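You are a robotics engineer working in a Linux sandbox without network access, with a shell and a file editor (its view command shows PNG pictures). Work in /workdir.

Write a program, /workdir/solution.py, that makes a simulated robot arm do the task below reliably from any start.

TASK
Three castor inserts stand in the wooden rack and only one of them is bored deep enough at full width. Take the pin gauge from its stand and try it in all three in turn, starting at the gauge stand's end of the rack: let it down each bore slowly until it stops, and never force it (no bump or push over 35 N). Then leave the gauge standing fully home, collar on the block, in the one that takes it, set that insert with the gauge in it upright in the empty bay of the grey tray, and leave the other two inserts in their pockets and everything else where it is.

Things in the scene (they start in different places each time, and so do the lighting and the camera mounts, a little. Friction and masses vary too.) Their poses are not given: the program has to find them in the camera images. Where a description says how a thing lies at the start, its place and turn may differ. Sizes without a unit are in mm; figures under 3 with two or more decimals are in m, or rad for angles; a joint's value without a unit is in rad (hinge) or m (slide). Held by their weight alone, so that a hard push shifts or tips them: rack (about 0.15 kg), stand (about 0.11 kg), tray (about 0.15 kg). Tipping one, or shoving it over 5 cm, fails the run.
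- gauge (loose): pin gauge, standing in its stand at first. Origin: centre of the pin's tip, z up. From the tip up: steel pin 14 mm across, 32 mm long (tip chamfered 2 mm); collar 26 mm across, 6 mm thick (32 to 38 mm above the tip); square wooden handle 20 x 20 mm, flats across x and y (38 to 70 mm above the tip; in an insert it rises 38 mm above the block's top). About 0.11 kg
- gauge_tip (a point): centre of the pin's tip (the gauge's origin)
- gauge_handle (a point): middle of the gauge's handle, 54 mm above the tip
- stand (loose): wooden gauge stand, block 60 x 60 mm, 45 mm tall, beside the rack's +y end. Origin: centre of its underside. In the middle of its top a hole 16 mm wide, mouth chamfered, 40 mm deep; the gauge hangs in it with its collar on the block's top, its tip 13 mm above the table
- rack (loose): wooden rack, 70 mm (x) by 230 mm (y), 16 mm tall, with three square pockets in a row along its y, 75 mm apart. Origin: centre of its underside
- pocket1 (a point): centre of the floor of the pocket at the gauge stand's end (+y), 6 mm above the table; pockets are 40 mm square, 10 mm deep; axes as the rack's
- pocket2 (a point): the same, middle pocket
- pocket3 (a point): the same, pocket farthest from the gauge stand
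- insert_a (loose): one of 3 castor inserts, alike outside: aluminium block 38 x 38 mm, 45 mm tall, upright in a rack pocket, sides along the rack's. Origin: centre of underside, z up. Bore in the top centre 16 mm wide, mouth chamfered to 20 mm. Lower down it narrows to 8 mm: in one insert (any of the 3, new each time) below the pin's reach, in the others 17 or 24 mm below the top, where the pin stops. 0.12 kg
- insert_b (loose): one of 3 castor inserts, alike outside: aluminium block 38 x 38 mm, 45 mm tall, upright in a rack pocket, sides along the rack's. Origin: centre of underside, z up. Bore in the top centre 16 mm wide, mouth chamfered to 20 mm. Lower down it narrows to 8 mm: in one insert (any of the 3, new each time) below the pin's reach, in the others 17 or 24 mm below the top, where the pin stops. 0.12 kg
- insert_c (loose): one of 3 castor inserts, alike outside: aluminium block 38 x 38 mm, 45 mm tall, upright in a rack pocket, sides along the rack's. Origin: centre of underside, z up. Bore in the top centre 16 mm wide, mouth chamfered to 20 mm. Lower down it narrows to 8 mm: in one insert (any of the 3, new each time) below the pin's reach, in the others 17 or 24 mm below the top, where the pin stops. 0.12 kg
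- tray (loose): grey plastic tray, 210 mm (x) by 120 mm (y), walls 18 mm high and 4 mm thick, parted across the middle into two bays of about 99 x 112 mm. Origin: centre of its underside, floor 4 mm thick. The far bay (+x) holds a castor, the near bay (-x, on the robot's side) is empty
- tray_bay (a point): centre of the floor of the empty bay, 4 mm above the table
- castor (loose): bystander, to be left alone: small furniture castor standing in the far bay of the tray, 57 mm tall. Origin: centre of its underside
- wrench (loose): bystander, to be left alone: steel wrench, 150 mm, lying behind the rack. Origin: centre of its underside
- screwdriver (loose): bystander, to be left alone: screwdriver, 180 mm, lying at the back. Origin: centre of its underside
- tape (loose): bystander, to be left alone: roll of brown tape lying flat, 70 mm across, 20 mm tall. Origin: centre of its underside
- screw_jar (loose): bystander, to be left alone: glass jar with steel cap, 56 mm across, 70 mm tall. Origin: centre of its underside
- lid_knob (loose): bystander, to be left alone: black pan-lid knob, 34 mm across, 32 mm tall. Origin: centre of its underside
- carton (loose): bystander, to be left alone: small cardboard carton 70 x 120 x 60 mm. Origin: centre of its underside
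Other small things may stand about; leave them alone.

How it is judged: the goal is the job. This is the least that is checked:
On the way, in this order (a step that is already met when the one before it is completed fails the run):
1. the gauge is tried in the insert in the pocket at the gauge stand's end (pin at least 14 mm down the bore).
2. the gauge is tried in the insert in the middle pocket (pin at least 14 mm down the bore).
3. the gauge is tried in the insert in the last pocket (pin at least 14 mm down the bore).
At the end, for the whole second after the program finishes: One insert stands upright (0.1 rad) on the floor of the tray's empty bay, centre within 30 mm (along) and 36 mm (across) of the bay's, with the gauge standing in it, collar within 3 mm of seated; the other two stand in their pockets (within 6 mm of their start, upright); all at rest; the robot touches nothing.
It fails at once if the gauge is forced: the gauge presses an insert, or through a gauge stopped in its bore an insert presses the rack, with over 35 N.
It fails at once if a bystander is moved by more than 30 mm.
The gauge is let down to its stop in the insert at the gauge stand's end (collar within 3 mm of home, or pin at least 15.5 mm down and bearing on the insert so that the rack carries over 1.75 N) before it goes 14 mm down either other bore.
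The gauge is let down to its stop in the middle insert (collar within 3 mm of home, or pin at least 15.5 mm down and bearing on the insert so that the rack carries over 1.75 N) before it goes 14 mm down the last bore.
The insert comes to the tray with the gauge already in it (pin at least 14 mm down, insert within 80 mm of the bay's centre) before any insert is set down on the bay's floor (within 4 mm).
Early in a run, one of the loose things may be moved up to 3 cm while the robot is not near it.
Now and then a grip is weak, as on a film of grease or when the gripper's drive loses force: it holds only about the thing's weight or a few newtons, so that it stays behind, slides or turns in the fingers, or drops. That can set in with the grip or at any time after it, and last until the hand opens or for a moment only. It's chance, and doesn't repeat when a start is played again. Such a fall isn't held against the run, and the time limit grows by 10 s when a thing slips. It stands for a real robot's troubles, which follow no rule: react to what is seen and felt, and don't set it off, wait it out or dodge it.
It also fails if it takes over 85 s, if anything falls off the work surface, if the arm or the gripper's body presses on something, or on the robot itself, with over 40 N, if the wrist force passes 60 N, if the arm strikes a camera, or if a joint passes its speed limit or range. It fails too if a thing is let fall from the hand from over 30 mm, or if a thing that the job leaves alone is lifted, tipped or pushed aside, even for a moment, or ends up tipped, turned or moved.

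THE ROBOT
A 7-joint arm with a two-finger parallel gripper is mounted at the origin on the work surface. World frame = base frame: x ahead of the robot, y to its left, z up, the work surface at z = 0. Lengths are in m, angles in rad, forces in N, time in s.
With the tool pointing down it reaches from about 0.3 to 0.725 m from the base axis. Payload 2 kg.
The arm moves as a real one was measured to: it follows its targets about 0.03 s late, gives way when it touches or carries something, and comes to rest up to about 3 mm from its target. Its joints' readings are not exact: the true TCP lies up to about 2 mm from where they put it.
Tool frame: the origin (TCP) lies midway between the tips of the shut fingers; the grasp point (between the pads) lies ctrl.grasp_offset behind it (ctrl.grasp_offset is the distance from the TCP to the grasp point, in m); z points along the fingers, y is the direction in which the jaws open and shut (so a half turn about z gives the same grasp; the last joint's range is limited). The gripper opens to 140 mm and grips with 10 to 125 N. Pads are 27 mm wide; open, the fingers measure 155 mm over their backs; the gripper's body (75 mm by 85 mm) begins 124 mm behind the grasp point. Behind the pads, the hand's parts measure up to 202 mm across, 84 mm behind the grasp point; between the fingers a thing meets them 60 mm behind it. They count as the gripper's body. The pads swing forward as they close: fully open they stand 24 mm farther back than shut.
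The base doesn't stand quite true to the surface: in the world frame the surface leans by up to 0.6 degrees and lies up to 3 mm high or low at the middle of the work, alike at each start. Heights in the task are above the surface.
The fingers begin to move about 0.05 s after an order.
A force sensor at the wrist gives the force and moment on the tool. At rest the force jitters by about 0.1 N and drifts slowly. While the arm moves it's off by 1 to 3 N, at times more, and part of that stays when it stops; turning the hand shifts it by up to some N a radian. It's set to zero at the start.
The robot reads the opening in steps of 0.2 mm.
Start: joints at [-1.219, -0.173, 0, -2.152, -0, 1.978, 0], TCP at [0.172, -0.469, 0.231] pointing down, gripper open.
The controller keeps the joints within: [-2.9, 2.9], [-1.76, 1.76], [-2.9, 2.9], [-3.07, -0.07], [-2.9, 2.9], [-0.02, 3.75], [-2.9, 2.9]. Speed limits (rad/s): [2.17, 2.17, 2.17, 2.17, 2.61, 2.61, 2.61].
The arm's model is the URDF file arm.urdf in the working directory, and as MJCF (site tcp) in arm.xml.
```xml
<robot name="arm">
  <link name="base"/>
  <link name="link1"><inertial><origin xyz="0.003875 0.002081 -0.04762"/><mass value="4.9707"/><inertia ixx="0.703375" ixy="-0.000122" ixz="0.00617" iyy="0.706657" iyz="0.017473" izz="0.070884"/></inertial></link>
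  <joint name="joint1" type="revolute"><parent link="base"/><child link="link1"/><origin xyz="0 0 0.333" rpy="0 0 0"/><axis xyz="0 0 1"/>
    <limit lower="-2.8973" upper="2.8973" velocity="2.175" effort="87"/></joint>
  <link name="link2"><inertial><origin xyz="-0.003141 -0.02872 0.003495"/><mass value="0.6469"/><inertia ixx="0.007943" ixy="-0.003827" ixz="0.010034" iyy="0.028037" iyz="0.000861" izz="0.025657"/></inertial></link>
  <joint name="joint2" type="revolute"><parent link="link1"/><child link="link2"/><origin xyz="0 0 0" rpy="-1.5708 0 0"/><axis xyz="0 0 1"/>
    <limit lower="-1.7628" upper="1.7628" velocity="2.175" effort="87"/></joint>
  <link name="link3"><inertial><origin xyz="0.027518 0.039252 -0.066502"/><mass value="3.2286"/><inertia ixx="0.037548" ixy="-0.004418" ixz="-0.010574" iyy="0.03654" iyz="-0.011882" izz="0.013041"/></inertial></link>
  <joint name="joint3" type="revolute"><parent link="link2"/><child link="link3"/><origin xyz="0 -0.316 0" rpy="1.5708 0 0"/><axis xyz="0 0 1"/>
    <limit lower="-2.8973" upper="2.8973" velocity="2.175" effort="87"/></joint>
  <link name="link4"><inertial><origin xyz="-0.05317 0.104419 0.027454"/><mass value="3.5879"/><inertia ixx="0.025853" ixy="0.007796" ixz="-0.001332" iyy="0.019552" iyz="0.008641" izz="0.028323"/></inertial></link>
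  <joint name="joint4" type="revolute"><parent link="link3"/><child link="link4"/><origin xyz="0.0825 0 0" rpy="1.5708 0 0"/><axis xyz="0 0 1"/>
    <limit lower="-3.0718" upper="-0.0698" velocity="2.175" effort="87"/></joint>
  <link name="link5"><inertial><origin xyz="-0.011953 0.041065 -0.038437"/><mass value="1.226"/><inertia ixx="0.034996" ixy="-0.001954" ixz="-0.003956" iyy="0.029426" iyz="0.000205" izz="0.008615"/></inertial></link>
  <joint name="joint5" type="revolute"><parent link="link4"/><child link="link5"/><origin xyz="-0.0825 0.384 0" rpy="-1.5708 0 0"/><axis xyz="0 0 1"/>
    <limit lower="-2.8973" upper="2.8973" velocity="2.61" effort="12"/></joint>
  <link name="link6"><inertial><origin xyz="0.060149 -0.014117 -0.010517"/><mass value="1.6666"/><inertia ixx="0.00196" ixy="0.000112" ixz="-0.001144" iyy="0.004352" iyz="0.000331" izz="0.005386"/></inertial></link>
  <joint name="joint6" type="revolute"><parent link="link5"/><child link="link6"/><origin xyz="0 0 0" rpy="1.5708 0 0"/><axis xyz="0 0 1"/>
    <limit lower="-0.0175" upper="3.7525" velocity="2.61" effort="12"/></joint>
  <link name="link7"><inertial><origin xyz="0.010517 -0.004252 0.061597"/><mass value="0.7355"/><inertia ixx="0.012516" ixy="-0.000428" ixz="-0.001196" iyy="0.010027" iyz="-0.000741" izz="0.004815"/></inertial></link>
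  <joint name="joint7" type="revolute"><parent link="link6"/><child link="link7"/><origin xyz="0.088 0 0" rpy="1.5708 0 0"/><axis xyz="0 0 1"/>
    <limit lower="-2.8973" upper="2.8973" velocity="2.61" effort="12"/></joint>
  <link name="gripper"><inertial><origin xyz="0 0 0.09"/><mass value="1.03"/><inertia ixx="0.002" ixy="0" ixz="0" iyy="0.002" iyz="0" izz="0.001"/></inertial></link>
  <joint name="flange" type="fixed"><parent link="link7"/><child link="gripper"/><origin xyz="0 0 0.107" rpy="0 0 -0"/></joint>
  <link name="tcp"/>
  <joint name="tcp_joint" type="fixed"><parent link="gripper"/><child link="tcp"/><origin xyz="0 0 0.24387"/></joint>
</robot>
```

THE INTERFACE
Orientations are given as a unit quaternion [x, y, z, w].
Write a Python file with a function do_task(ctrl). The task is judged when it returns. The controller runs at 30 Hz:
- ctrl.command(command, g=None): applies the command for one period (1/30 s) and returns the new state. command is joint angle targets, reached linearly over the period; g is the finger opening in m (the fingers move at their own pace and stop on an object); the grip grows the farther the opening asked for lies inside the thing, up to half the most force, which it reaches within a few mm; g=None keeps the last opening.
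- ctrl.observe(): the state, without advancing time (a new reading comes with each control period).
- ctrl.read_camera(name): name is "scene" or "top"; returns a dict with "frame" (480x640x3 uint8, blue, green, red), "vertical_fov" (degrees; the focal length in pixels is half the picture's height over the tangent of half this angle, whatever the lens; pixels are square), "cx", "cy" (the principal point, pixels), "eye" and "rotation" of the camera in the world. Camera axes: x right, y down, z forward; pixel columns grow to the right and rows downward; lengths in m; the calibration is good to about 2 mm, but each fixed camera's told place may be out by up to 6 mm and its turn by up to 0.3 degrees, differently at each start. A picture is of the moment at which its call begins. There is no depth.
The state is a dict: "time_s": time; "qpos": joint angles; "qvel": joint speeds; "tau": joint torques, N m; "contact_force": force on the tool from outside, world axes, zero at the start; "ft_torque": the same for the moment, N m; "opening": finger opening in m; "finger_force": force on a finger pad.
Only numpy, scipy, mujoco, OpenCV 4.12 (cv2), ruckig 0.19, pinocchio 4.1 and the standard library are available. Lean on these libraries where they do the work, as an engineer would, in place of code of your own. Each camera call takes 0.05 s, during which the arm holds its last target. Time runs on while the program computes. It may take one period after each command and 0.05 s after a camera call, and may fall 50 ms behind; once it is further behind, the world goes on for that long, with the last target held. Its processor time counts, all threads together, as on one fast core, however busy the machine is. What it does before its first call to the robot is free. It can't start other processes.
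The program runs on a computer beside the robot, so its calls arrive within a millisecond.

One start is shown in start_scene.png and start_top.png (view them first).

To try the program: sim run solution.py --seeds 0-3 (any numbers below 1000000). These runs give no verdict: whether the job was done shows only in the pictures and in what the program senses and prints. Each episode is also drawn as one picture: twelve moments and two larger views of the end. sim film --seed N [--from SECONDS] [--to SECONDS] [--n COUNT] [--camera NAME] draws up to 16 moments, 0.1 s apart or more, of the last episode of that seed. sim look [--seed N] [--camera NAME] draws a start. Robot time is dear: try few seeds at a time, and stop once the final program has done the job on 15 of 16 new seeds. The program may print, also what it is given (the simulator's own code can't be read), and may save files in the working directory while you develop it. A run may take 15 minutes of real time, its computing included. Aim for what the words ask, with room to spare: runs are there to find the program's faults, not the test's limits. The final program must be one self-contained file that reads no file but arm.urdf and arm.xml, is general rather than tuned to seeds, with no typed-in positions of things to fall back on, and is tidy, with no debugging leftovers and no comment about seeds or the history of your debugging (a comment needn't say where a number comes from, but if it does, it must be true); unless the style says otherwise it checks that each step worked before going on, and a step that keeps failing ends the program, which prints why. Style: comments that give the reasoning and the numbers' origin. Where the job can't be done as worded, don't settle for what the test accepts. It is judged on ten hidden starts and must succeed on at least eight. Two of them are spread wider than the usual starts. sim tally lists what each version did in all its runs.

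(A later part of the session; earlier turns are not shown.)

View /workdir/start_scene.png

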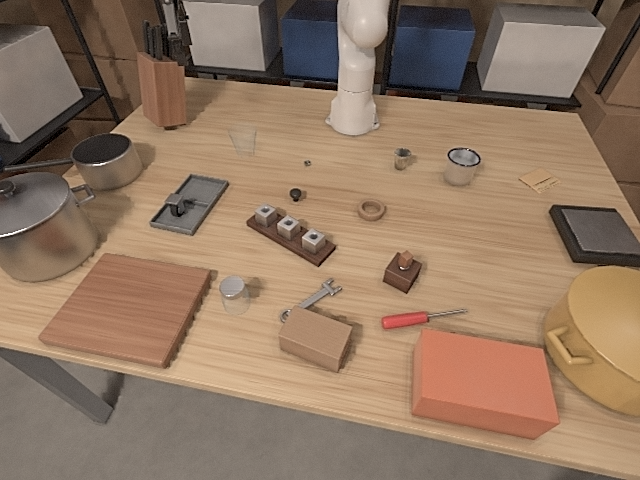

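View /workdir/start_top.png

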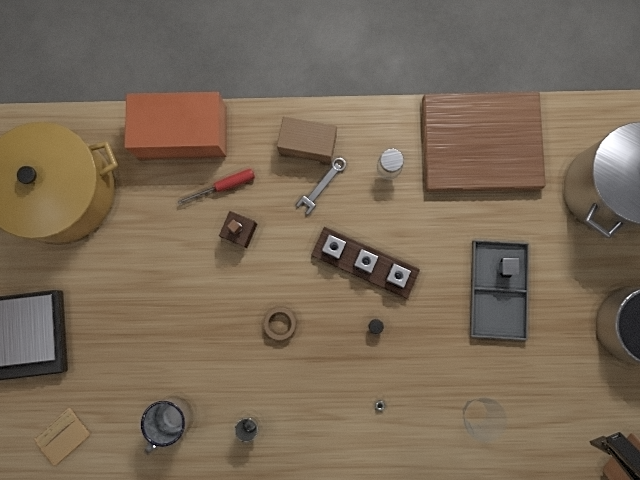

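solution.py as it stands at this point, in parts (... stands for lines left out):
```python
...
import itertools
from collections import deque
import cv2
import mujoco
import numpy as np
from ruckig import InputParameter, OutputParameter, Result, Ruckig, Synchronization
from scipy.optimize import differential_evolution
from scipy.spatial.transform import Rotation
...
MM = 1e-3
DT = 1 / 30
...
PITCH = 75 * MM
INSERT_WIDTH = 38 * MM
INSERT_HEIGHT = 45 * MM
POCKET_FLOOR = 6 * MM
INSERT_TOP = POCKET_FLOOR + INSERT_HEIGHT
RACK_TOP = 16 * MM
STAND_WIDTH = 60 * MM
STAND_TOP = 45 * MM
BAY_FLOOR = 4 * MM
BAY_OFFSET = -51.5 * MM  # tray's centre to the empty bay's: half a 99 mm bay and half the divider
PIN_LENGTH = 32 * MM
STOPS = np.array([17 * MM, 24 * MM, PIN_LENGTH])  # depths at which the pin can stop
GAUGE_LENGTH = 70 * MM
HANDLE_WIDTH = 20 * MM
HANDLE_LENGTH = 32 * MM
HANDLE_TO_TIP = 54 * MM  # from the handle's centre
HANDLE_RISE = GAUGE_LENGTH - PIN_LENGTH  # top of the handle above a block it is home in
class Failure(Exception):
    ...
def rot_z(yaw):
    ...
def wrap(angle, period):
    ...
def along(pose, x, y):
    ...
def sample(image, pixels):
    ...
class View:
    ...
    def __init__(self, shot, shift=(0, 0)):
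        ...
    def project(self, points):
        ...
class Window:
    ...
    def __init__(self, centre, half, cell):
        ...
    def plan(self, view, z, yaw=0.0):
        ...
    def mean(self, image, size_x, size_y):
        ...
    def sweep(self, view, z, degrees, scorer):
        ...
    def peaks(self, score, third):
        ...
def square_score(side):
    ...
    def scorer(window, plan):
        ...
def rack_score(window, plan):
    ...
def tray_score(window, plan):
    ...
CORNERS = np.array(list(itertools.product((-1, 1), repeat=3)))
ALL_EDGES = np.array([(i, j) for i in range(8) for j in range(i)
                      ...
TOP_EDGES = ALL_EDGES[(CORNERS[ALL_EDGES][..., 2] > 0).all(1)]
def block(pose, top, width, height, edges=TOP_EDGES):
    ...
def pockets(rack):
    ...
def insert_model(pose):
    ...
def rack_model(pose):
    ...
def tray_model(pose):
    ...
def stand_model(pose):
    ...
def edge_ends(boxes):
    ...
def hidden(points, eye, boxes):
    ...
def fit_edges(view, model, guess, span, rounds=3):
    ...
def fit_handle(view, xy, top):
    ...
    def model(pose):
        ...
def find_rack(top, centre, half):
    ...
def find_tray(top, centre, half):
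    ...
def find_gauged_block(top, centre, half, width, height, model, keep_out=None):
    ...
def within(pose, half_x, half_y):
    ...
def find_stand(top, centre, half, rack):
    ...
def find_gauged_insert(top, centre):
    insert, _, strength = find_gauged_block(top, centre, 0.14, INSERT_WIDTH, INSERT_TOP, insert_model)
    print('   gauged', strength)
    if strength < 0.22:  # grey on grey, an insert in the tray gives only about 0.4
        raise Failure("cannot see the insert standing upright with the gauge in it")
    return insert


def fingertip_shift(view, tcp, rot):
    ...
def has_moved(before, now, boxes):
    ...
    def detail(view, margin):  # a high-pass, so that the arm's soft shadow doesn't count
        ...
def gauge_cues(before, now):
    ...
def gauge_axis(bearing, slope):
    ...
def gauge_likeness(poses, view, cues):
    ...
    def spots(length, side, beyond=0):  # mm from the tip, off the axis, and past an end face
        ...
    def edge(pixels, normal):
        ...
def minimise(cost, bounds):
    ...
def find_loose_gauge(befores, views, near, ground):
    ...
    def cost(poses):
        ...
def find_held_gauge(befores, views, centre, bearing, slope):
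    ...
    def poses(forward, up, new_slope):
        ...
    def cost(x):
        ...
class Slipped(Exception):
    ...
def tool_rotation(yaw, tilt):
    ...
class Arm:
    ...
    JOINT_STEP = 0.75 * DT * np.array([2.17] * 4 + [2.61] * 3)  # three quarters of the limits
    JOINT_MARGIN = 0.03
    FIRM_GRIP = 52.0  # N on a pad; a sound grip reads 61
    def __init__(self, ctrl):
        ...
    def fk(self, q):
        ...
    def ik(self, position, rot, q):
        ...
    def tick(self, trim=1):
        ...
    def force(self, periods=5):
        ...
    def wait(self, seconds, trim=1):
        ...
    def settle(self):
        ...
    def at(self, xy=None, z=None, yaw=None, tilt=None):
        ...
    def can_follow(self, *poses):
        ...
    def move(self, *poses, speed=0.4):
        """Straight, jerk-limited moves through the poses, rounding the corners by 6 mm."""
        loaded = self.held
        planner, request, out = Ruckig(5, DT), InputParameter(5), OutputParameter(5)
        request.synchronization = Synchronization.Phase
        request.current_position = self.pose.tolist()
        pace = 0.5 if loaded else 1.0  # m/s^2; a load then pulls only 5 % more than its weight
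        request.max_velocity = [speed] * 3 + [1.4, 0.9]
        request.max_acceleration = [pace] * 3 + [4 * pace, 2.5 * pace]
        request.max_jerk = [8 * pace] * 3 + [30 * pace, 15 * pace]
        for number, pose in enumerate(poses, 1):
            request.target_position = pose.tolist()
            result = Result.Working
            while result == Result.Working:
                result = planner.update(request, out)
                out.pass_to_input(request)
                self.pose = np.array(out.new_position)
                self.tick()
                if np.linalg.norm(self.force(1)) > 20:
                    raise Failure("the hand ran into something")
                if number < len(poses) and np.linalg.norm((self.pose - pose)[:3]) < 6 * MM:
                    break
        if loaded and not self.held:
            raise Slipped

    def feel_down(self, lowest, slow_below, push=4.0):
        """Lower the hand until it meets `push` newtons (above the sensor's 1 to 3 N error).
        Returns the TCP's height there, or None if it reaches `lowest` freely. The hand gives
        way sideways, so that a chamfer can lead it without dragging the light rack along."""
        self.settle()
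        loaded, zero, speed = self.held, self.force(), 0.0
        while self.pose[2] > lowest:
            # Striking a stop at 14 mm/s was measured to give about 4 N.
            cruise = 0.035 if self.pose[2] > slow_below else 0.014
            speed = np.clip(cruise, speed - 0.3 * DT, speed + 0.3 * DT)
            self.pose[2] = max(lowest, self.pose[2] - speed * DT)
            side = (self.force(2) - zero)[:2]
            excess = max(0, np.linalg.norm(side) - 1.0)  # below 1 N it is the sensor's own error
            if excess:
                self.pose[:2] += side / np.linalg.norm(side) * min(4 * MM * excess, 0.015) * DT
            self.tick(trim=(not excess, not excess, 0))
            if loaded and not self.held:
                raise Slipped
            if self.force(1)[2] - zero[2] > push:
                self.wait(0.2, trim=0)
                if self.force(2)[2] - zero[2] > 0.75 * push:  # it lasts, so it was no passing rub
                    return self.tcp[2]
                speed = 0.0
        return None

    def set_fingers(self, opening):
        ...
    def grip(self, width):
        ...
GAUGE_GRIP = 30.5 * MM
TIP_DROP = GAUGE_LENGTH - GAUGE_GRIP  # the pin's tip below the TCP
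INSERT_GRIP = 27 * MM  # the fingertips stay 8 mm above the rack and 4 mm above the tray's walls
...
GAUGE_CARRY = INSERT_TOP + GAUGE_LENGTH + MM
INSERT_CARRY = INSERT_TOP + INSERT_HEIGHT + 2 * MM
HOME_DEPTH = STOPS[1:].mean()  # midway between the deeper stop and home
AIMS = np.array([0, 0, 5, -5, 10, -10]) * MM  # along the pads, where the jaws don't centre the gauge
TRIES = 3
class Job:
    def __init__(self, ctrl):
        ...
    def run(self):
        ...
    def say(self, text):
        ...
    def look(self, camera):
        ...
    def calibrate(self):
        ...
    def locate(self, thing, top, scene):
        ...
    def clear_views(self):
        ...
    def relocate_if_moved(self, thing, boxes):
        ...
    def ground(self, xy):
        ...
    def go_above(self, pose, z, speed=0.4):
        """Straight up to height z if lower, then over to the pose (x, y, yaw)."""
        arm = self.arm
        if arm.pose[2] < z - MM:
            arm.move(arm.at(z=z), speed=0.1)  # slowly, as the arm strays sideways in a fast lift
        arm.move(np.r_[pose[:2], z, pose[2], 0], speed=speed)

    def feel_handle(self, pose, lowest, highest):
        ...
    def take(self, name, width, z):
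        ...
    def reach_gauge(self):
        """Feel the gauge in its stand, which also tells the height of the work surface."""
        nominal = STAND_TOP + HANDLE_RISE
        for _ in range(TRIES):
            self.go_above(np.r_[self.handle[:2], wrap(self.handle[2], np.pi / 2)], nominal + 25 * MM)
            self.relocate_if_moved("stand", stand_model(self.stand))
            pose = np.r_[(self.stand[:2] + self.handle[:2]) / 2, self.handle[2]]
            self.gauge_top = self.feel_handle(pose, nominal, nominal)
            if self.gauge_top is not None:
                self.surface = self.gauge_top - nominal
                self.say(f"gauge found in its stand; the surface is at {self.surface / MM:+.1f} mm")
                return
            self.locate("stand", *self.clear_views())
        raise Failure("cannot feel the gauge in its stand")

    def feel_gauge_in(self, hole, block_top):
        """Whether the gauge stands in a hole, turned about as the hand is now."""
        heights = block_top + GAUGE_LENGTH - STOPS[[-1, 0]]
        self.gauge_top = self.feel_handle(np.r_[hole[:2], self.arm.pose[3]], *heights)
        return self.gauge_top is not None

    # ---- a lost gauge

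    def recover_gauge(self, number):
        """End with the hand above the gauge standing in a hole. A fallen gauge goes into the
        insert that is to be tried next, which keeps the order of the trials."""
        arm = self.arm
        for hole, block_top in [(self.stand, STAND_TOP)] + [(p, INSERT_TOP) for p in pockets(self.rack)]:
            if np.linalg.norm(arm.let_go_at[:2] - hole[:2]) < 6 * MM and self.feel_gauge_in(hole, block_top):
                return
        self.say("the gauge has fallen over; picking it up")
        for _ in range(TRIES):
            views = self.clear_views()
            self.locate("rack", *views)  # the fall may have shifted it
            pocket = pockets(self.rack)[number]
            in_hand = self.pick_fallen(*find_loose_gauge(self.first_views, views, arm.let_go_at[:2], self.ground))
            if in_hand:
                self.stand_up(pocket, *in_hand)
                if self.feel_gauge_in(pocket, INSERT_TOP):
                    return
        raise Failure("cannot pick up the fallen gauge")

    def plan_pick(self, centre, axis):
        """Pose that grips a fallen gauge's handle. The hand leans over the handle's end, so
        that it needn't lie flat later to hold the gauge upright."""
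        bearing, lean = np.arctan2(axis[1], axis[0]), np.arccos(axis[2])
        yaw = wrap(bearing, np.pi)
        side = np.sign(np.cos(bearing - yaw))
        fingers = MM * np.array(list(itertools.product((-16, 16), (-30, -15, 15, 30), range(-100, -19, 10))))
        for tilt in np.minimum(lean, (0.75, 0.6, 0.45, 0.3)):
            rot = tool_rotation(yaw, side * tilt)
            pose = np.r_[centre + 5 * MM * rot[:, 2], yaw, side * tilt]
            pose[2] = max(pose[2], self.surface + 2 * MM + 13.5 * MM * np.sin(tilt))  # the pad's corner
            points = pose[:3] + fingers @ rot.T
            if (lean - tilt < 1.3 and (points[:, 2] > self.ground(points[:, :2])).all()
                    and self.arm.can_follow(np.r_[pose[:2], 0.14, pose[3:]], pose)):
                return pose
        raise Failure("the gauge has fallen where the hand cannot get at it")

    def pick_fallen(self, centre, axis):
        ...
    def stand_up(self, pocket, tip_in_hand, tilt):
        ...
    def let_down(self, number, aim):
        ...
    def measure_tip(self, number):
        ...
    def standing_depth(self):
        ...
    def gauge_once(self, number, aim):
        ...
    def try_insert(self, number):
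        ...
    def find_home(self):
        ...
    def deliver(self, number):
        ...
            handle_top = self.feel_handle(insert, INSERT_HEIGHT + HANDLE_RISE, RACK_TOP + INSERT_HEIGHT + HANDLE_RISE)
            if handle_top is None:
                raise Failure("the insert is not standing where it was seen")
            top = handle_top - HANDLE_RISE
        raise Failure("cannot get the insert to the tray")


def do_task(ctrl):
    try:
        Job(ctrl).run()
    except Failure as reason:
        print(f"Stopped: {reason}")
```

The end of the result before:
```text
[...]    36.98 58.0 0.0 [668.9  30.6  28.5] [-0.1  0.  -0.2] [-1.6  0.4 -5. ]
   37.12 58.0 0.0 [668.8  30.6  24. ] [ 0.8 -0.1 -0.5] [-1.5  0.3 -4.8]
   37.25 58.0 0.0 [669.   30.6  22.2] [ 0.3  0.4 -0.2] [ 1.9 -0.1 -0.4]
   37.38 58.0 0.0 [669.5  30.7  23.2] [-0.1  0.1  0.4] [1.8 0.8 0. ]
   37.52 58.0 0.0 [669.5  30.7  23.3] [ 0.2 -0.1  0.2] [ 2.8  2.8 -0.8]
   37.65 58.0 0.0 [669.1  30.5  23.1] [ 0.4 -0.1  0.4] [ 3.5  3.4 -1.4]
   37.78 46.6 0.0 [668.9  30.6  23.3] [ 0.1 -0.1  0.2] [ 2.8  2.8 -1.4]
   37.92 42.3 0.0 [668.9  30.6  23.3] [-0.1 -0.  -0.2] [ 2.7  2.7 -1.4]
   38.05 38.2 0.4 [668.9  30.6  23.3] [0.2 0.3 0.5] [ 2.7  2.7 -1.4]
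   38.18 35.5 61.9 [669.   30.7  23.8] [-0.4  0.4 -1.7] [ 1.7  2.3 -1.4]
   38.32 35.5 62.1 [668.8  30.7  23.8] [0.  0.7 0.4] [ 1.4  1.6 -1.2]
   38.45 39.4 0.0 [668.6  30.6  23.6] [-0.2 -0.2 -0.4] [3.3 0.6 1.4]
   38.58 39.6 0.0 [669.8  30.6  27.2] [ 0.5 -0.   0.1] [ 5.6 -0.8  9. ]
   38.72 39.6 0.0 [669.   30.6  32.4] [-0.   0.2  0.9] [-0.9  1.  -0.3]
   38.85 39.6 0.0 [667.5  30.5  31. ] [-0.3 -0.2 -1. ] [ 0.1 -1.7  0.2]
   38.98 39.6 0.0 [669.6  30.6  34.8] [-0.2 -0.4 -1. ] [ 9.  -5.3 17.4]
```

```bash
cd /workdir; python - <<'E'
import re
s=open('solution.py').read()
def rep(x,y):
    global s
    assert s.count(x)==1,x
    s=s.replace(x,y)
def between(a,b,new):
    global s
    i=s.index(a); j=s.index(b,i); s=s[:i]+new+s[j:]
s=re.sub(r"\n *print\('   [^\n]*","",s)
rep("        pace = 0.5 if loaded else 1.0  # m/s^2; a load then pulls only 5 % more than its weight\n",
"""        # In m/s^2. A load pulls only 5 % more than its weight; slow moves, which are made inside
        # holes, start softly because the arm strays 1 to 2 mm sideways when it starts briskly.
        pace = min(0.5 if loaded else 1.0, 3.5 * speed)
""")
rep("""                    return self.tcp[2]
""","""                    stop = self.tcp[2]
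                    # The target lies about 3 mm below the stop; left there, the hand would
                    # spring down when the fingers open.
                    for self.pose[2] in np.linspace(self.pose[2], stop, 6):
                        self.tick(trim=0)
                    return stop
""")
rep("arm.move(arm.at(z=z), speed=0.1)  # slowly, as the arm strays sideways in a fast lift","arm.move(arm.at(z=z), speed=0.065 if arm.held else 0.15)")
between("        for _ in range(TRIES):\n            try:\n                self.take(\"insert\"","def do_task",'''        for _ in range(TRIES):
            stop = None
            try:
                self.take("insert", INSERT_WIDTH, top - INSERT_GRIP)
                self.go_above(bay, self.surface + INSERT_CARRY)
                arm.move(arm.at(z=on_floor + INSERT_GRIP + 3 * MM), speed=0.12)
                stop = arm.feel_down(on_floor - 8 * MM, on_floor + 4 * MM)
            except Slipped:
                self.say("the insert slipped from the fingers")
            arm.set_fingers(INSERT_WIDTH + 20 * MM)
            insert = find_gauged_insert(self.clear_views()[0], arm.let_go_at[:2])
            in_bay = within(bay, 24 * MM, 30 * MM)(insert[:2])  # 6 mm or more from the walls
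            if not (in_bay and stop is not None and abs(stop - on_floor) < 3 * MM):
                # It wasn't set down as planned, so touch must confirm that it stands. It may
                # be on anything from the table to the rack's top.
                tall = INSERT_HEIGHT + HANDLE_RISE
                handle_top = self.feel_handle(insert, tall, RACK_TOP + tall)
                if handle_top is None:
                    raise Failure("the insert has fallen over or lost the gauge")
                top = handle_top - HANDLE_RISE
                if not (in_bay and abs(handle_top - tall - self.surface - BAY_FLOOR) < 3 * MM):
                    continue
                self.clear_views()
            self.say(f"done: the insert stands {np.linalg.norm(insert[:2] - bay[:2]) / MM:.0f} mm "
                     "from the bay's centre with the gauge in it")
            return
        raise Failure("cannot get the insert to the tray")


''')
rep("# grey on grey, an insert in the tray gives only about 0.4","# grey on grey, an insert in the tray gives as little as 0.3")
open('solution.py','w').write(s)
E
cat solution.py
```

```text
"""Try a pin gauge in three castor inserts and set the one that takes it in the tray.

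Plan
1. Find rack, stand and tray in the top picture. The told camera poses can be 10 mm out and a
   bore catches the pin only within 5 mm, so the shut fingertips are shown to both cameras and
   the calibration is corrected on them.
2. Heights come from touch: the fingertips feel the top of the handle, then grip it just above
   the collar. The hand's height where the pin stops then gives each bore's depth.
3. Leave the gauge in the deep bore, carry that insert to the tray and look at the result.
Before a thing is used, the scene camera checks that it hasn't been moved. A gauge that slides,
stays behind or falls, and an insert that stays behind or lands upright, are taken up again.
"""
import itertools
from collections import deque

import cv2
import mujoco
import numpy as np
from ruckig import InputParameter, OutputParameter, Result, Ruckig, Synchronization
from scipy.optimize import differential_evolution
from scipy.spatial.transform import Rotation

cv2.setNumThreads(1)  # all threads' time is charged, so more of them only add overhead

MM = 1e-3
DT = 1 / 30

# Sizes from the task text. Heights are above the work surface.
PITCH = 75 * MM
INSERT_WIDTH = 38 * MM
INSERT_HEIGHT = 45 * MM
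POCKET_FLOOR = 6 * MM
INSERT_TOP = POCKET_FLOOR + INSERT_HEIGHT
RACK_TOP = 16 * MM
STAND_WIDTH = 60 * MM
STAND_TOP = 45 * MM
BAY_FLOOR = 4 * MM
BAY_OFFSET = -51.5 * MM  # tray's centre to the empty bay's: half a 99 mm bay and half the divider
PIN_LENGTH = 32 * MM
STOPS = np.array([17 * MM, 24 * MM, PIN_LENGTH])  # depths at which the pin can stop
GAUGE_LENGTH = 70 * MM
HANDLE_WIDTH = 20 * MM
HANDLE_LENGTH = 32 * MM
HANDLE_TO_TIP = 54 * MM  # from the handle's centre
HANDLE_RISE = GAUGE_LENGTH - PIN_LENGTH  # top of the handle above a block it is home in


class Failure(Exception):
    """A step could not be done; the text says why."""


def rot_z(yaw):
    return Rotation.from_euler("z", yaw).as_matrix()


def wrap(angle, period):
    return (angle + period / 2) % period - period / 2


def along(pose, x, y):
    """World position of the point (x, y) of a thing whose pose is (x, y, yaw)."""
    return pose[:2] + rot_z(pose[2])[:2, :2] @ [x, y]


# ------------------------------------------------------------------------------------ vision

def sample(image, pixels):
    return cv2.remap(image, pixels.astype(np.float32), None, cv2.INTER_LINEAR, borderMode=cv2.BORDER_REPLICATE)


class View:
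    """One picture with its pinhole model; `shift` (pixels) corrects the told calibration."""

    def __init__(self, shot, shift=(0, 0)):
        # In the logarithm an edge is as strong in shadow as in light; the 20 keeps the
        # noise of black areas down.
        self.log = np.log(shot["frame"].astype(np.float32) + 20)
        self.eye = np.array(shot["eye"])
        self.rot = Rotation.from_quat(shot["rotation"]).as_matrix()
        self.focal = len(self.log) / 2 / np.tan(np.radians(shot["vertical_fov"]) / 2)
        self.centre = np.array([shot["cx"], shot["cy"]]) + shift

    def project(self, points):
        local = (points - self.eye) @ self.rot
        return self.focal * local[..., :2] / local[..., 2:] + self.centre


class Window:
    """A square of the work surface, cut into cells, in which a thing is searched for."""

    def __init__(self, centre, half, cell):
        self.centre, self.cell, self.n = np.array(centre), cell, int(half / cell)
        rows, columns = np.mgrid[-self.n:self.n + 1, -self.n:self.n + 1]
        self.xy = np.dstack([columns, rows]) * cell + self.centre

    def plan(self, view, z, yaw=0.0):
        """The picture redrawn as a plan of the plane at height z, columns running along yaw."""
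        corners = self.n * np.float32([[-1, -1], [1, -1], [1, 1], [-1, 1]])
        world = [[*along(np.r_[self.centre, yaw], *c * self.cell), z] for c in corners]
        warp = cv2.getPerspectiveTransform(np.float32(view.project(np.array(world))), corners + self.n)
        return cv2.warpPerspective(view.log, warp, self.xy.shape[:2], borderMode=cv2.BORDER_REPLICATE)

    def mean(self, image, size_x, size_y):
        """Mean over a rectangle around each cell."""
        return cv2.blur(image, [2 * int(s / 2 / self.cell) + 1 for s in (size_x, size_y)])

    def sweep(self, view, z, degrees, scorer):
        """Best score in each cell over the given turns, and the turn that gave it."""
        maps = []
        for angle in degrees:
            score = scorer(self, self.plan(view, z, np.radians(angle)))
            back = cv2.getRotationMatrix2D((self.n, self.n), -angle, 1)
            maps.append(cv2.warpAffine(score, back, score.shape))
        return np.max(maps, 0), np.radians(degrees)[np.argmax(maps, 0)]

    def peaks(self, score, third):
        """Peaks as (x, y, third's value there) with their scores, best first, 15 mm apart or more."""
        score = score.copy()
        while True:
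            cell = np.unravel_index(score.argmax(), score.shape)
            yield np.r_[self.xy[cell], third[cell]], score[cell]
            score[np.linalg.norm(self.xy - self.xy[cell], axis=2) < 15 * MM] = -np.inf


def square_score(side):
    """Scorer for a square outline: a geometric mean, so that all four sides must show."""
    def scorer(window, plan):
        half, product = round(side / 2 / window.cell), 1
        for axis, size in enumerate([(2 * half - 1, 1), (1, 2 * half - 1)]):
            line = cv2.blur(plan, size)
            step = np.roll(line, 1, axis) - np.roll(line, -1, axis)
            edge = cv2.transform(step * step, np.ones((1, 3))) ** 0.25
            product = product * np.roll(edge, half, axis) * np.roll(edge, -half, axis)
        return product ** 0.25
    return scorer


def rack_score(window, plan):
    """Three blocks in a row, each brighter and greyer than the dark wood around it."""
    metal = 2 * plan[..., 0] - plan[..., 2]
    block = window.mean(metal, INSERT_WIDTH, INSERT_WIDTH) - window.mean(metal, 66 * MM, 66 * MM)
    pitch = round(PITCH / window.cell)
    return np.minimum(block, np.minimum(np.roll(block, pitch, 0), np.roll(block, -pitch, 0)))


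def tray_score(window, plan):
    """A grey rectangle on wood. Blue minus red is about 0 on grey and -0.35 on the table."""
    grey = np.clip((plan[..., 0] - plan[..., 2] + 0.3) / 0.2, 0, 1)
    inner, outer = window.mean(grey, 0.21, 0.12), window.mean(grey, 0.24, 0.15)
    share = 0.21 * 0.12 / (0.24 * 0.15)
    return inner - (outer - share * inner) / (1 - share)


CORNERS = np.array(list(itertools.product((-1, 1), repeat=3)))
ALL_EDGES = np.array([(i, j) for i in range(8) for j in range(i)
                      if np.sum(CORNERS[i] != CORNERS[j]) == 1])
TOP_EDGES = ALL_EDGES[(CORNERS[ALL_EDGES][..., 2] > 0).all(1)]


def block(pose, top, width, height, edges=TOP_EDGES):
    """An upright square block as a box: (centre, rotation, half sizes, edges to look for)."""
    return np.r_[pose[:2], top - height / 2], rot_z(pose[2]), np.array([width, width, height]) / 2, edges


def pockets(rack):
    """Poses of the three pockets, the one at the stand's (+y) end first."""
    return [np.r_[along(rack, 0, y), rack[2]] for y in (PITCH, 0, -PITCH)]


def insert_model(pose):
    return [block(pose, INSERT_TOP, INSERT_WIDTH, INSERT_HEIGHT)]


def rack_model(pose):
    return [box for pocket in pockets(pose) for box in insert_model(pocket)]


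def tray_model(pose):
    return [(np.r_[pose[:2], 9 * MM], rot_z(pose[2]), np.array([105, 60, 9]) * MM, TOP_EDGES)]


def stand_model(pose):
    return [block(pose, STAND_TOP, STAND_WIDTH, STAND_TOP, ALL_EDGES)]


def edge_ends(boxes):
    return np.concatenate([(centre + CORNERS * half @ rot.T)[edges] for centre, rot, half, edges in boxes])


def hidden(points, eye, boxes):
    """Which points have one of the boxes between them and the eye (slab test)."""
    blocked = np.zeros(points.shape[:-1], bool)
    for centre, rot, half, _ in boxes:
        start, ray = (points - centre) @ rot, (eye - points) @ rot + 1e-12
        hits = np.stack([(side * (half - 0.2 * MM) - start) / ray for side in (-1, 1)])
        blocked |= np.maximum(hits.min(0).max(-1), 0) < hits.max(0).min(-1)
    return blocked


def fit_edges(view, model, guess, span, rounds=3):
    """Refine the parameters of model(parameters) -> boxes within guess +- span.

    The colour profile across each visible edge is averaged along the edge, which gives
    sub-pixel positions; a shrinking grid of parameters is then scored on those profiles.
    Returns the parameters and the mean edge strength there."""
    pose, span = np.array(guess, float), np.array(span, float)
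    grid = np.array(list(itertools.product(np.linspace(-1, 1, 9), repeat=len(pose))))
    stations = np.linspace(0.1, 0.9, 12)[:, None]
    across = np.arange(-16, 16.01, 0.25)
    for _ in range(rounds):
        boxes = model(pose)
        ends = edge_ends(boxes)
        nudged = [edge_ends(model(pose + nudge)) for nudge in np.diag(span)]
        score, total = np.zeros(len(grid)), 1e-9
        visible = ~hidden(ends[:, :1] + stations * (ends[:, 1:] - ends[:, :1]), view.eye, boxes)
        pixels = view.project(ends)
        moves = np.stack([view.project(other) - pixels for other in nudged], -1)
        for (a, b), seen, move in zip(pixels, visible, moves):
            length = np.linalg.norm(b - a)
            if length * seen.mean() < 3 or seen.sum() < 2:
                continue
            normal = np.array([a[1] - b[1], b[0] - a[0]]) / length
            for part in np.array_split(stations[seen], 2):  # two halves tell the edge's turn
                strip = sample(view.log, (a + part * (b - a))[:, None] + across[:, None] * normal)
                profile = np.log(np.exp(strip).mean(0))
                strength = np.linalg.norm(profile[6:] - profile[:-6], axis=1) ** 0.5
                offset = grid @ (normal @ (move[0] + part.mean() * (move[1] - move[0])))
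                score += length * len(part) * np.interp(offset, across[3:-3], strength)
                total += length * len(part)
        pose += grid[score.argmax()] * span
        span /= 2.5
    return pose, score.max() / total


def fit_handle(view, xy, top):
    """Pose of an upright gauge's handle near xy, whatever its turn."""
    def model(pose):
        return [block(pose, top, HANDLE_WIDTH, HANDLE_LENGTH)]
    fits = [fit_edges(view, model, [*xy, yaw], [1.5 * MM, 1.5 * MM, np.pi / 12])
            for yaw in (-np.pi / 6, 0, np.pi / 6)]
    return max(fits, key=lambda fit: fit[1])


def find_rack(top, centre, half):
    window = Window(centre, half, 3 * MM)
    guess, score = next(window.peaks(*window.sweep(top, INSERT_TOP, range(-75, 76, 5), rack_score)))
    pose, strength = fit_edges(top, rack_model, guess, [4 * MM, 4 * MM, 0.07], rounds=4)
    if score < 0.25 or strength < 0.7:  # in plain view a rack gives over 0.5 and 1.1
        raise Failure("cannot see the rack")
    return pose


def find_tray(top, centre, half):
    window = Window(centre, half, 3 * MM)
    pose, score = next(window.peaks(*window.sweep(top, 12 * MM, range(-60, 61, 4), tray_score)))
    if score < 0.5:  # 1 is a perfect grey rectangle
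        raise Failure("cannot see the tray")
    return pose


def find_gauged_block(top, centre, half, width, height, model, keep_out=None):
    """A square block with the gauge home in it: two square tops, one right above the other.
    Returns the poses of block and handle, and the product of their edge strengths."""
    window = Window(centre, half, 2 * MM)
    block_map, yaw = window.sweep(top, height, range(-45, 45, 6), square_score(width))
    handle_map, _ = window.sweep(top, height + HANDLE_RISE, range(-45, 45, 15), square_score(HANDLE_WIDTH))
    score = block_map * cv2.dilate(handle_map, np.ones((3, 3)))
    # The handle is at least as red as the table; bores and other metal squares are grey.
    plan = window.mean(window.plan(top, height + HANDLE_RISE), 10 * MM, 10 * MM)
    score *= plan[..., 2] - plan[..., 1] > 0.5 * np.median(top.log[..., 2] - top.log[..., 1])
    if keep_out:
        score[keep_out(window.xy)] = 0
    fits = []
    for guess, _ in itertools.islice(window.peaks(score, yaw), 3):
        pose, block_strength = fit_edges(top, model, guess, [2 * MM, 2 * MM, 0.1])
        handle, handle_strength = fit_handle(top, pose[:2], height + HANDLE_RISE)
        fits.append((pose, handle, block_strength * handle_strength))
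    return max(fits, key=lambda fit: fit[2])


def within(pose, half_x, half_y):
    """Test for points inside a rectangle around a pose."""
    return lambda xy: (abs((xy - pose[:2]) @ rot_z(pose[2])[:2, :2]) < [half_x, half_y]).all(-1)


def find_stand(top, centre, half, rack):
    stand, handle, strength = find_gauged_block(top, centre, half, STAND_WIDTH, STAND_TOP, stand_model,
                                                keep_out=within(rack, 0.055, 0.135))
    if strength < 0.33:  # stands gave 0.47 and more, the best look-alikes about 0.3
        raise Failure("cannot see the gauge in its stand")
    return stand, handle


def find_gauged_insert(top, centre):
    insert, _, strength = find_gauged_block(top, centre, 0.14, INSERT_WIDTH, INSERT_TOP, insert_model)
    if strength < 0.22:  # grey on grey, an insert in the tray gives as little as 0.3
        raise Failure("cannot see the insert standing upright with the gauge in it")
    return insert


def fingertip_shift(view, tcp, rot):
    """Pixel shift that lays the shut fingertips, as the joints place them, on their picture."""
    # Shut, the last 20 mm of the pads form a dark bar of 27 x 15 mm. In the pictures the
    # bright background bleeds into it: it measures 1 mm less on each side and 3 mm at the end.
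    half = np.array([12.5, 6.5, 8.5]) * MM
    corners = tcp + (CORNERS * half - [0, 0, half[2] + 3 * MM]) @ rot.T
    outline = cv2.convexHull(np.float32(view.project(corners)))[:, 0]
    tip, root = view.project(np.array([tcp, tcp - rot[:, 2] * 2 * half[2]]))
    forward = (tip - root) / np.linalg.norm(tip - root)
    points, normals = [], []
    for a, b in zip(outline, np.roll(outline, -1, 0)):
        length = np.linalg.norm(b - a)
        normal = np.array([b[1] - a[1], a[0] - b[0]]) / length
        if normal @ forward > -0.4:  # the bar has no outline where it joins the hand
            for t in np.arange(0.25, length, 0.5) / length:
                points.append(a + t * (b - a))
                normals.append(normal)
    points, normals = np.array(points), np.array(normals)
    shift = np.zeros(2)
    for step, count in ((0.75, 14), (0.15, 6)):  # +-10 pixels is about 20 mm
        shifts = shift + step * np.array(list(itertools.product(range(-count, count + 1), repeat=2)))
        outer, inner = (np.exp(sample(view.log, points + shifts[:, None] + side * normals)).mean(2)
                        for side in (0.8, -0.8))
        score = ((outer - inner) / np.median(outer + inner, axis=1, keepdims=True)).mean(1)
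        shift = shifts[score.argmax()]
< truncated lines 326-733 >
...es left out."""
        height = within(self.rack, 35 * MM, 115 * MM)(xy) * RACK_TOP
        blocks = [(pocket, INSERT_WIDTH, INSERT_TOP) for pocket in pockets(self.rack)]
        for pose, width, top in blocks + [(self.stand, STAND_WIDTH, STAND_TOP)]:
            solid = within(pose, width / 2, width / 2)(xy) & ~within(pose, 4 * MM, 4 * MM)(xy)
            height = np.where(solid, top, height)
        return height

    # ---- taking hold

    def go_above(self, pose, z, speed=0.4):
        """Straight up to height z if lower, then over to the pose (x, y, yaw)."""
        arm = self.arm
        if arm.pose[2] < z - MM:
            arm.move(arm.at(z=z), speed=0.065 if arm.held else 0.15)
        arm.move(np.r_[pose[:2], z, pose[2], 0], speed=speed)

    def feel_handle(self, pose, lowest, highest):
        """Height of the handle's top, felt with the shut fingers; None if it isn't there."""
        arm = self.arm
        margin = 6 * MM  # the surface is up to 3 mm out and leans
        self.go_above(np.r_[pose[:2], wrap(pose[2], np.pi / 2)], self.surface + highest + 25 * MM)
        arm.set_fingers(0.0)
        arm.move(arm.at(z=self.surface + highest + margin))
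        top = arm.feel_down(self.surface + lowest - margin, np.inf)
        arm.move(arm.at(z=arm.tcp[2] + 2 * MM))
        return top

    def take(self, name, width, z):
        """From right above a square thing, lower the fingertips to z around it, grip, and try
        the grip on a lift of 7 mm, which leaves the thing guided by its hole or pocket."""
        arm = self.arm
        for _ in range(2 * TRIES):
            arm.set_fingers(width + 20 * MM)
            if arm.feel_down(z, -np.inf) is not None:
                raise Failure(f"the fingers are blocked on their way down around the {name}")
            arm.settle()
            if arm.grip(width):
                arm.move(arm.at(z=z + 7 * MM), speed=0.05)
                if not arm.weakened:
                    return
                arm.feel_down(z, np.inf)
            self.say(f"no firm grip on the {name}; gripping again")
        raise Failure(f"cannot get a firm grip on the {name}")

    def reach_gauge(self):
        """Feel the gauge in its stand, which also tells the height of the work surface."""
        nominal = STAND_TOP + HANDLE_RISE
        for _ in range(TRIES):
            self.go_above(np.r_[self.handle[:2], wrap(self.handle[2], np.pi / 2)], nominal + 25 * MM)
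            self.relocate_if_moved("stand", stand_model(self.stand))
            pose = np.r_[(self.stand[:2] + self.handle[:2]) / 2, self.handle[2]]
            self.gauge_top = self.feel_handle(pose, nominal, nominal)
            if self.gauge_top is not None:
                self.surface = self.gauge_top - nominal
                self.say(f"gauge found in its stand; the surface is at {self.surface / MM:+.1f} mm")
                return
            self.locate("stand", *self.clear_views())
        raise Failure("cannot feel the gauge in its stand")

    def feel_gauge_in(self, hole, block_top):
        """Whether the gauge stands in a hole, turned about as the hand is now."""
        heights = block_top + GAUGE_LENGTH - STOPS[[-1, 0]]
        self.gauge_top = self.feel_handle(np.r_[hole[:2], self.arm.pose[3]], *heights)
        return self.gauge_top is not None

    # ---- a lost gauge

    def recover_gauge(self, number):
        """End with the hand above the gauge standing in a hole. A fallen gauge goes into the
        insert that is to be tried next, which keeps the order of the trials."""
        arm = self.arm
        for hole, block_top in [(self.stand, STAND_TOP)] + [(p, INSERT_TOP) for p in pockets(self.rack)]:
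            if np.linalg.norm(arm.let_go_at[:2] - hole[:2]) < 6 * MM and self.feel_gauge_in(hole, block_top):
                return
        self.say("the gauge has fallen over; picking it up")
        for _ in range(TRIES):
            views = self.clear_views()
            self.locate("rack", *views)  # the fall may have shifted it
            pocket = pockets(self.rack)[number]
            in_hand = self.pick_fallen(*find_loose_gauge(self.first_views, views, arm.let_go_at[:2], self.ground))
            if in_hand:
                self.stand_up(pocket, *in_hand)
                if self.feel_gauge_in(pocket, INSERT_TOP):
                    return
        raise Failure("cannot pick up the fallen gauge")

    def plan_pick(self, centre, axis):
        """Pose that grips a fallen gauge's handle. The hand leans over the handle's end, so
        that it needn't lie flat later to hold the gauge upright."""
        bearing, lean = np.arctan2(axis[1], axis[0]), np.arccos(axis[2])
        yaw = wrap(bearing, np.pi)
        side = np.sign(np.cos(bearing - yaw))
        fingers = MM * np.array(list(itertools.product((-16, 16), (-30, -15, 15, 30), range(-100, -19, 10))))
        for tilt in np.minimum(lean, (0.75, 0.6, 0.45, 0.3)):
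            rot = tool_rotation(yaw, side * tilt)
            pose = np.r_[centre + 5 * MM * rot[:, 2], yaw, side * tilt]
            pose[2] = max(pose[2], self.surface + 2 * MM + 13.5 * MM * np.sin(tilt))  # the pad's corner
            points = pose[:3] + fingers @ rot.T
            if (lean - tilt < 1.3 and (points[:, 2] > self.ground(points[:, :2])).all()
                    and self.arm.can_follow(np.r_[pose[:2], 0.14, pose[3:]], pose)):
                return pose
        raise Failure("the gauge has fallen where the hand cannot get at it")

    def pick_fallen(self, centre, axis):
        """Lift a fallen gauge and look how it sits in the fingers. Returns its tip in the tool
        frame and the hand's tilt that holds it upright, or None if the grip missed it."""
        arm, height = self.arm, 0.13
        pick = self.plan_pick(centre, axis)
        arm.set_fingers(HANDLE_WIDTH + 22 * MM)
        arm.move(np.r_[pick[:2], height, pick[3:]], np.r_[pick[:2], pick[2] + 20 * MM, pick[3:]])
        if arm.feel_down(pick[2], pick[2] + 5 * MM) is not None:
            arm.move(arm.at(z=arm.tcp[2] + MM))
        arm.settle()
        if not arm.grip(HANDLE_WIDTH):
            arm.set_fingers(HANDLE_WIDTH + 22 * MM)
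            return None
        centre_in_hand = (centre - arm.tcp) @ arm.rot * [1, 0, 1]  # the jaws have centred it
        arm.move(arm.at(z=height), speed=0.15)
        # Turned sideways, the hand hides the pin from neither camera.
        yaw = np.copysign(np.pi / 2, pick[3])
        arm.move(arm.at(yaw=yaw))
        arm.wait(0.15)
        tip, slope = find_held_gauge(self.first_views, (self.look("top"), self.look("scene")),
                                     arm.tcp + arm.rot @ centre_in_hand,
                                     yaw * np.sign(pick[4]), np.arcsin(axis[2]))
        return (tip - arm.tcp) @ arm.rot, pick[4] - np.copysign(np.pi / 2 - slope, pick[4])

    def stand_up(self, pocket, tip_in_hand, tilt):
        """Turn the picked-up gauge upright, lower it into an insert and let go."""
        arm, height = self.arm, 0.14
        for yaw in (arm.pose[3], -arm.pose[3]):  # leaning forward would nearly straighten the wrist
            mouth = np.r_[pocket[:2], self.surface + INSERT_TOP] - tool_rotation(yaw, tilt) @ tip_in_hand
            above = np.r_[mouth[:2], height, yaw, tilt]
            if arm.can_follow(above, np.r_[mouth - [0, 0, PIN_LENGTH], yaw, tilt]):
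                break
        else:
            raise Failure("cannot reach the rack with the hand leaning")
        arm.move(above)
        for aim in AIMS[1:]:
            arm.move(arm.at(z=mouth[2] + 8 * MM), speed=0.15)
            arm.move(arm.at(mouth[:2] + [0, aim]))
            stop = arm.feel_down(mouth[2] - 26 * MM, np.inf)
            if stop is None or stop < mouth[2] - 9 * MM:  # past the chamfers, so it can't fall out
                arm.set_fingers(HANDLE_WIDTH + 22 * MM)
                arm.move(arm.at(z=height), arm.at(pocket, height, tilt=0))
                return
        raise Failure("cannot get the picked-up gauge into the bore")

    # ---- gauging

    def let_down(self, number, aim):
        """Lower the gauge into an insert until it stops; returns the pin's depth."""
        self.go_above(pockets(self.rack)[number], self.surface + GAUGE_CARRY)
        self.relocate_if_moved("rack", insert_model(pockets(self.rack)[number]))
        pocket = pockets(self.rack)[number]
        self.go_above(np.r_[along(pocket, aim, 0), pocket[2]], self.surface + GAUGE_CARRY)
        mouth = self.surface + INSERT_TOP + self.tip_drop
        stop = self.arm.feel_down(mouth - PIN_LENGTH - 10 * MM, mouth + 4 * MM, push=5.0)
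        if stop is None:
            raise Failure(f"the gauge met nothing at insert {number + 1}")
        return mouth - stop

    def measure_tip(self, number):
        """Touch the pin on a corner of the insert's top to learn how far it hangs below the TCP."""
        pocket = pockets(self.rack)[number]
        self.go_above(np.r_[along(pocket, 12 * MM, 12 * MM), pocket[2]], self.surface + GAUGE_CARRY)
        stop = self.arm.feel_down(self.surface + INSERT_TOP + TIP_DROP - 6 * MM, np.inf)
        if stop is not None:
            self.tip_drop = stop - self.surface - INSERT_TOP

    def standing_depth(self):
        """The pin's depth with the gauge standing free in its insert, which no sliding in the
        fingers has spoilt. A held gauge is loosened, and the fingertips feel for its collar."""
        arm = self.arm
        if self.gauge_top is None:
            arm.set_fingers(HANDLE_WIDTH + 1.5 * MM)
            arm.move(arm.at(z=arm.tcp[2] + 3 * MM))  # they may be pressing on it already
            collar = arm.feel_down(self.surface + INSERT_TOP + 2 * MM, np.inf)  # it is 6 mm thick
            if collar is None:
                raise Failure("cannot feel the gauge's collar")
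            self.gauge_top = collar + HANDLE_LENGTH
            arm.move(arm.at(z=collar + 2 * MM))
        return self.surface + INSERT_TOP + GAUGE_LENGTH - self.gauge_top

    def gauge_once(self, number, aim):
        """One attempt at an insert: the pin's depth at its stop, or None if it got to none."""
        arm = self.arm
        if not arm.held and self.gauge_top is None:
            self.recover_gauge(number)
            if np.linalg.norm(arm.pose[:2] - pockets(self.rack)[number][:2]) < PITCH / 2:
                return self.standing_depth()  # feeling for it has pressed it on its stop
        if not arm.held:
            top, self.gauge_top, self.tip_drop = self.gauge_top, None, TIP_DROP
            self.take("gauge", HANDLE_WIDTH, top - GAUGE_GRIP)
        depth = self.let_down(number, aim)
        # Sliding down in the fingers makes a depth read small; the collar keeps it from
        # reading more than 1.5 mm large.
        if depth < 6 * MM:
            self.say("the gauge stopped high: it has slid in the fingers or missed the bore")
            self.measure_tip(number)
            return None
        if arm.weakened or abs(STOPS - depth).min() > 2 * MM or abs(self.tip_drop - TIP_DROP) > 2 * MM:
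            self.say(f"the gauge may have slid (depth reads {depth / MM:.1f} mm); feeling for its collar")
            depth = self.standing_depth()
        return depth if depth > STOPS[0] - 3 * MM else None

    def try_insert(self, number):
        """Leave the gauge at its stop in an insert; returns the pin's depth."""
        aims = deque(AIMS)
        for _ in range(len(AIMS) + 1):
            try:
                depth = self.gauge_once(number, aims[0])
            except Slipped:
                self.say("the gauge slipped from the fingers")
                continue
            if depth is not None:
                self.say(f"insert {number + 1}: the pin stops {depth / MM:.1f} mm down")
                return depth
            aims.rotate(-1)
        raise Failure(f"cannot let the gauge down to its stop in insert {number + 1}")

    def find_home(self):
        """Try all three in turn, then leave the gauge home; returns that insert's number."""
        depths = [self.try_insert(number) for number in range(3)]
        if max(depths) < HOME_DEPTH:  # a slide of 8 or 15 mm makes the deep bore read as a stop
            self.say("no bore took the gauge, so it may have slid; feeling for its collar")
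            depths[2] = self.standing_depth()
        if depths[2] > HOME_DEPTH:
            return 2
        for number in sorted((0, 1), key=lambda n: -depths[n]):
            depth = self.try_insert(number)
            if depth < HOME_DEPTH < depths[number]:
                depth = self.standing_depth()
            if depth > HOME_DEPTH:
                return number
        raise Failure("none of the inserts takes the gauge")

    # ---- to the tray

    def deliver(self, number):
        arm = self.arm
        arm.set_fingers(INSERT_WIDTH + 20 * MM)
        insert, top = pockets(self.rack)[number], self.surface + INSERT_TOP
        if self.relocate_if_moved("tray", tray_model(self.tray)):
            self.go_above(insert, top + HANDLE_RISE + 25 * MM)
            arm.move(arm.at(z=top + HANDLE_RISE))
        bay = np.r_[along(self.tray, BAY_OFFSET, 0), self.tray[2]]
        on_floor = self.surface + BAY_FLOOR + INSERT_HEIGHT - INSERT_GRIP
        for _ in range(TRIES):
            stop = None
            try:
                self.take("insert", INSERT_WIDTH, top - INSERT_GRIP)
                self.go_above(bay, self.surface + INSERT_CARRY)
                arm.move(arm.at(z=on_floor + INSERT_GRIP + 3 * MM), speed=0.12)
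                stop = arm.feel_down(on_floor - 8 * MM, on_floor + 4 * MM)
            except Slipped:
                self.say("the insert slipped from the fingers")
            arm.set_fingers(INSERT_WIDTH + 20 * MM)
            insert = find_gauged_insert(self.clear_views()[0], arm.let_go_at[:2])
            in_bay = within(bay, 24 * MM, 30 * MM)(insert[:2])  # 6 mm or more from the walls
            if not (in_bay and stop is not None and abs(stop - on_floor) < 3 * MM):
                # It wasn't set down as planned, so touch must confirm that it stands. It may
                # be on anything from the table to the rack's top.
                tall = INSERT_HEIGHT + HANDLE_RISE
                handle_top = self.feel_handle(insert, tall, RACK_TOP + tall)
                if handle_top is None:
                    raise Failure("the insert has fallen over or lost the gauge")
                top = handle_top - HANDLE_RISE
                if not (in_bay and abs(handle_top - tall - self.surface - BAY_FLOOR) < 3 * MM):
                    continue
                self.clear_views()
            self.say(f"done: the insert stands {np.linalg.norm(insert[:2] - bay[:2]) / MM:.0f} mm "
                     "from the bay's centre with the gauge in it")
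            return
        raise Failure("cannot get the insert to the tray")


def do_task(ctrl):
    try:
        Job(ctrl).run()
    except Failure as reason:
        print(f"Stopped: {reason}")
```

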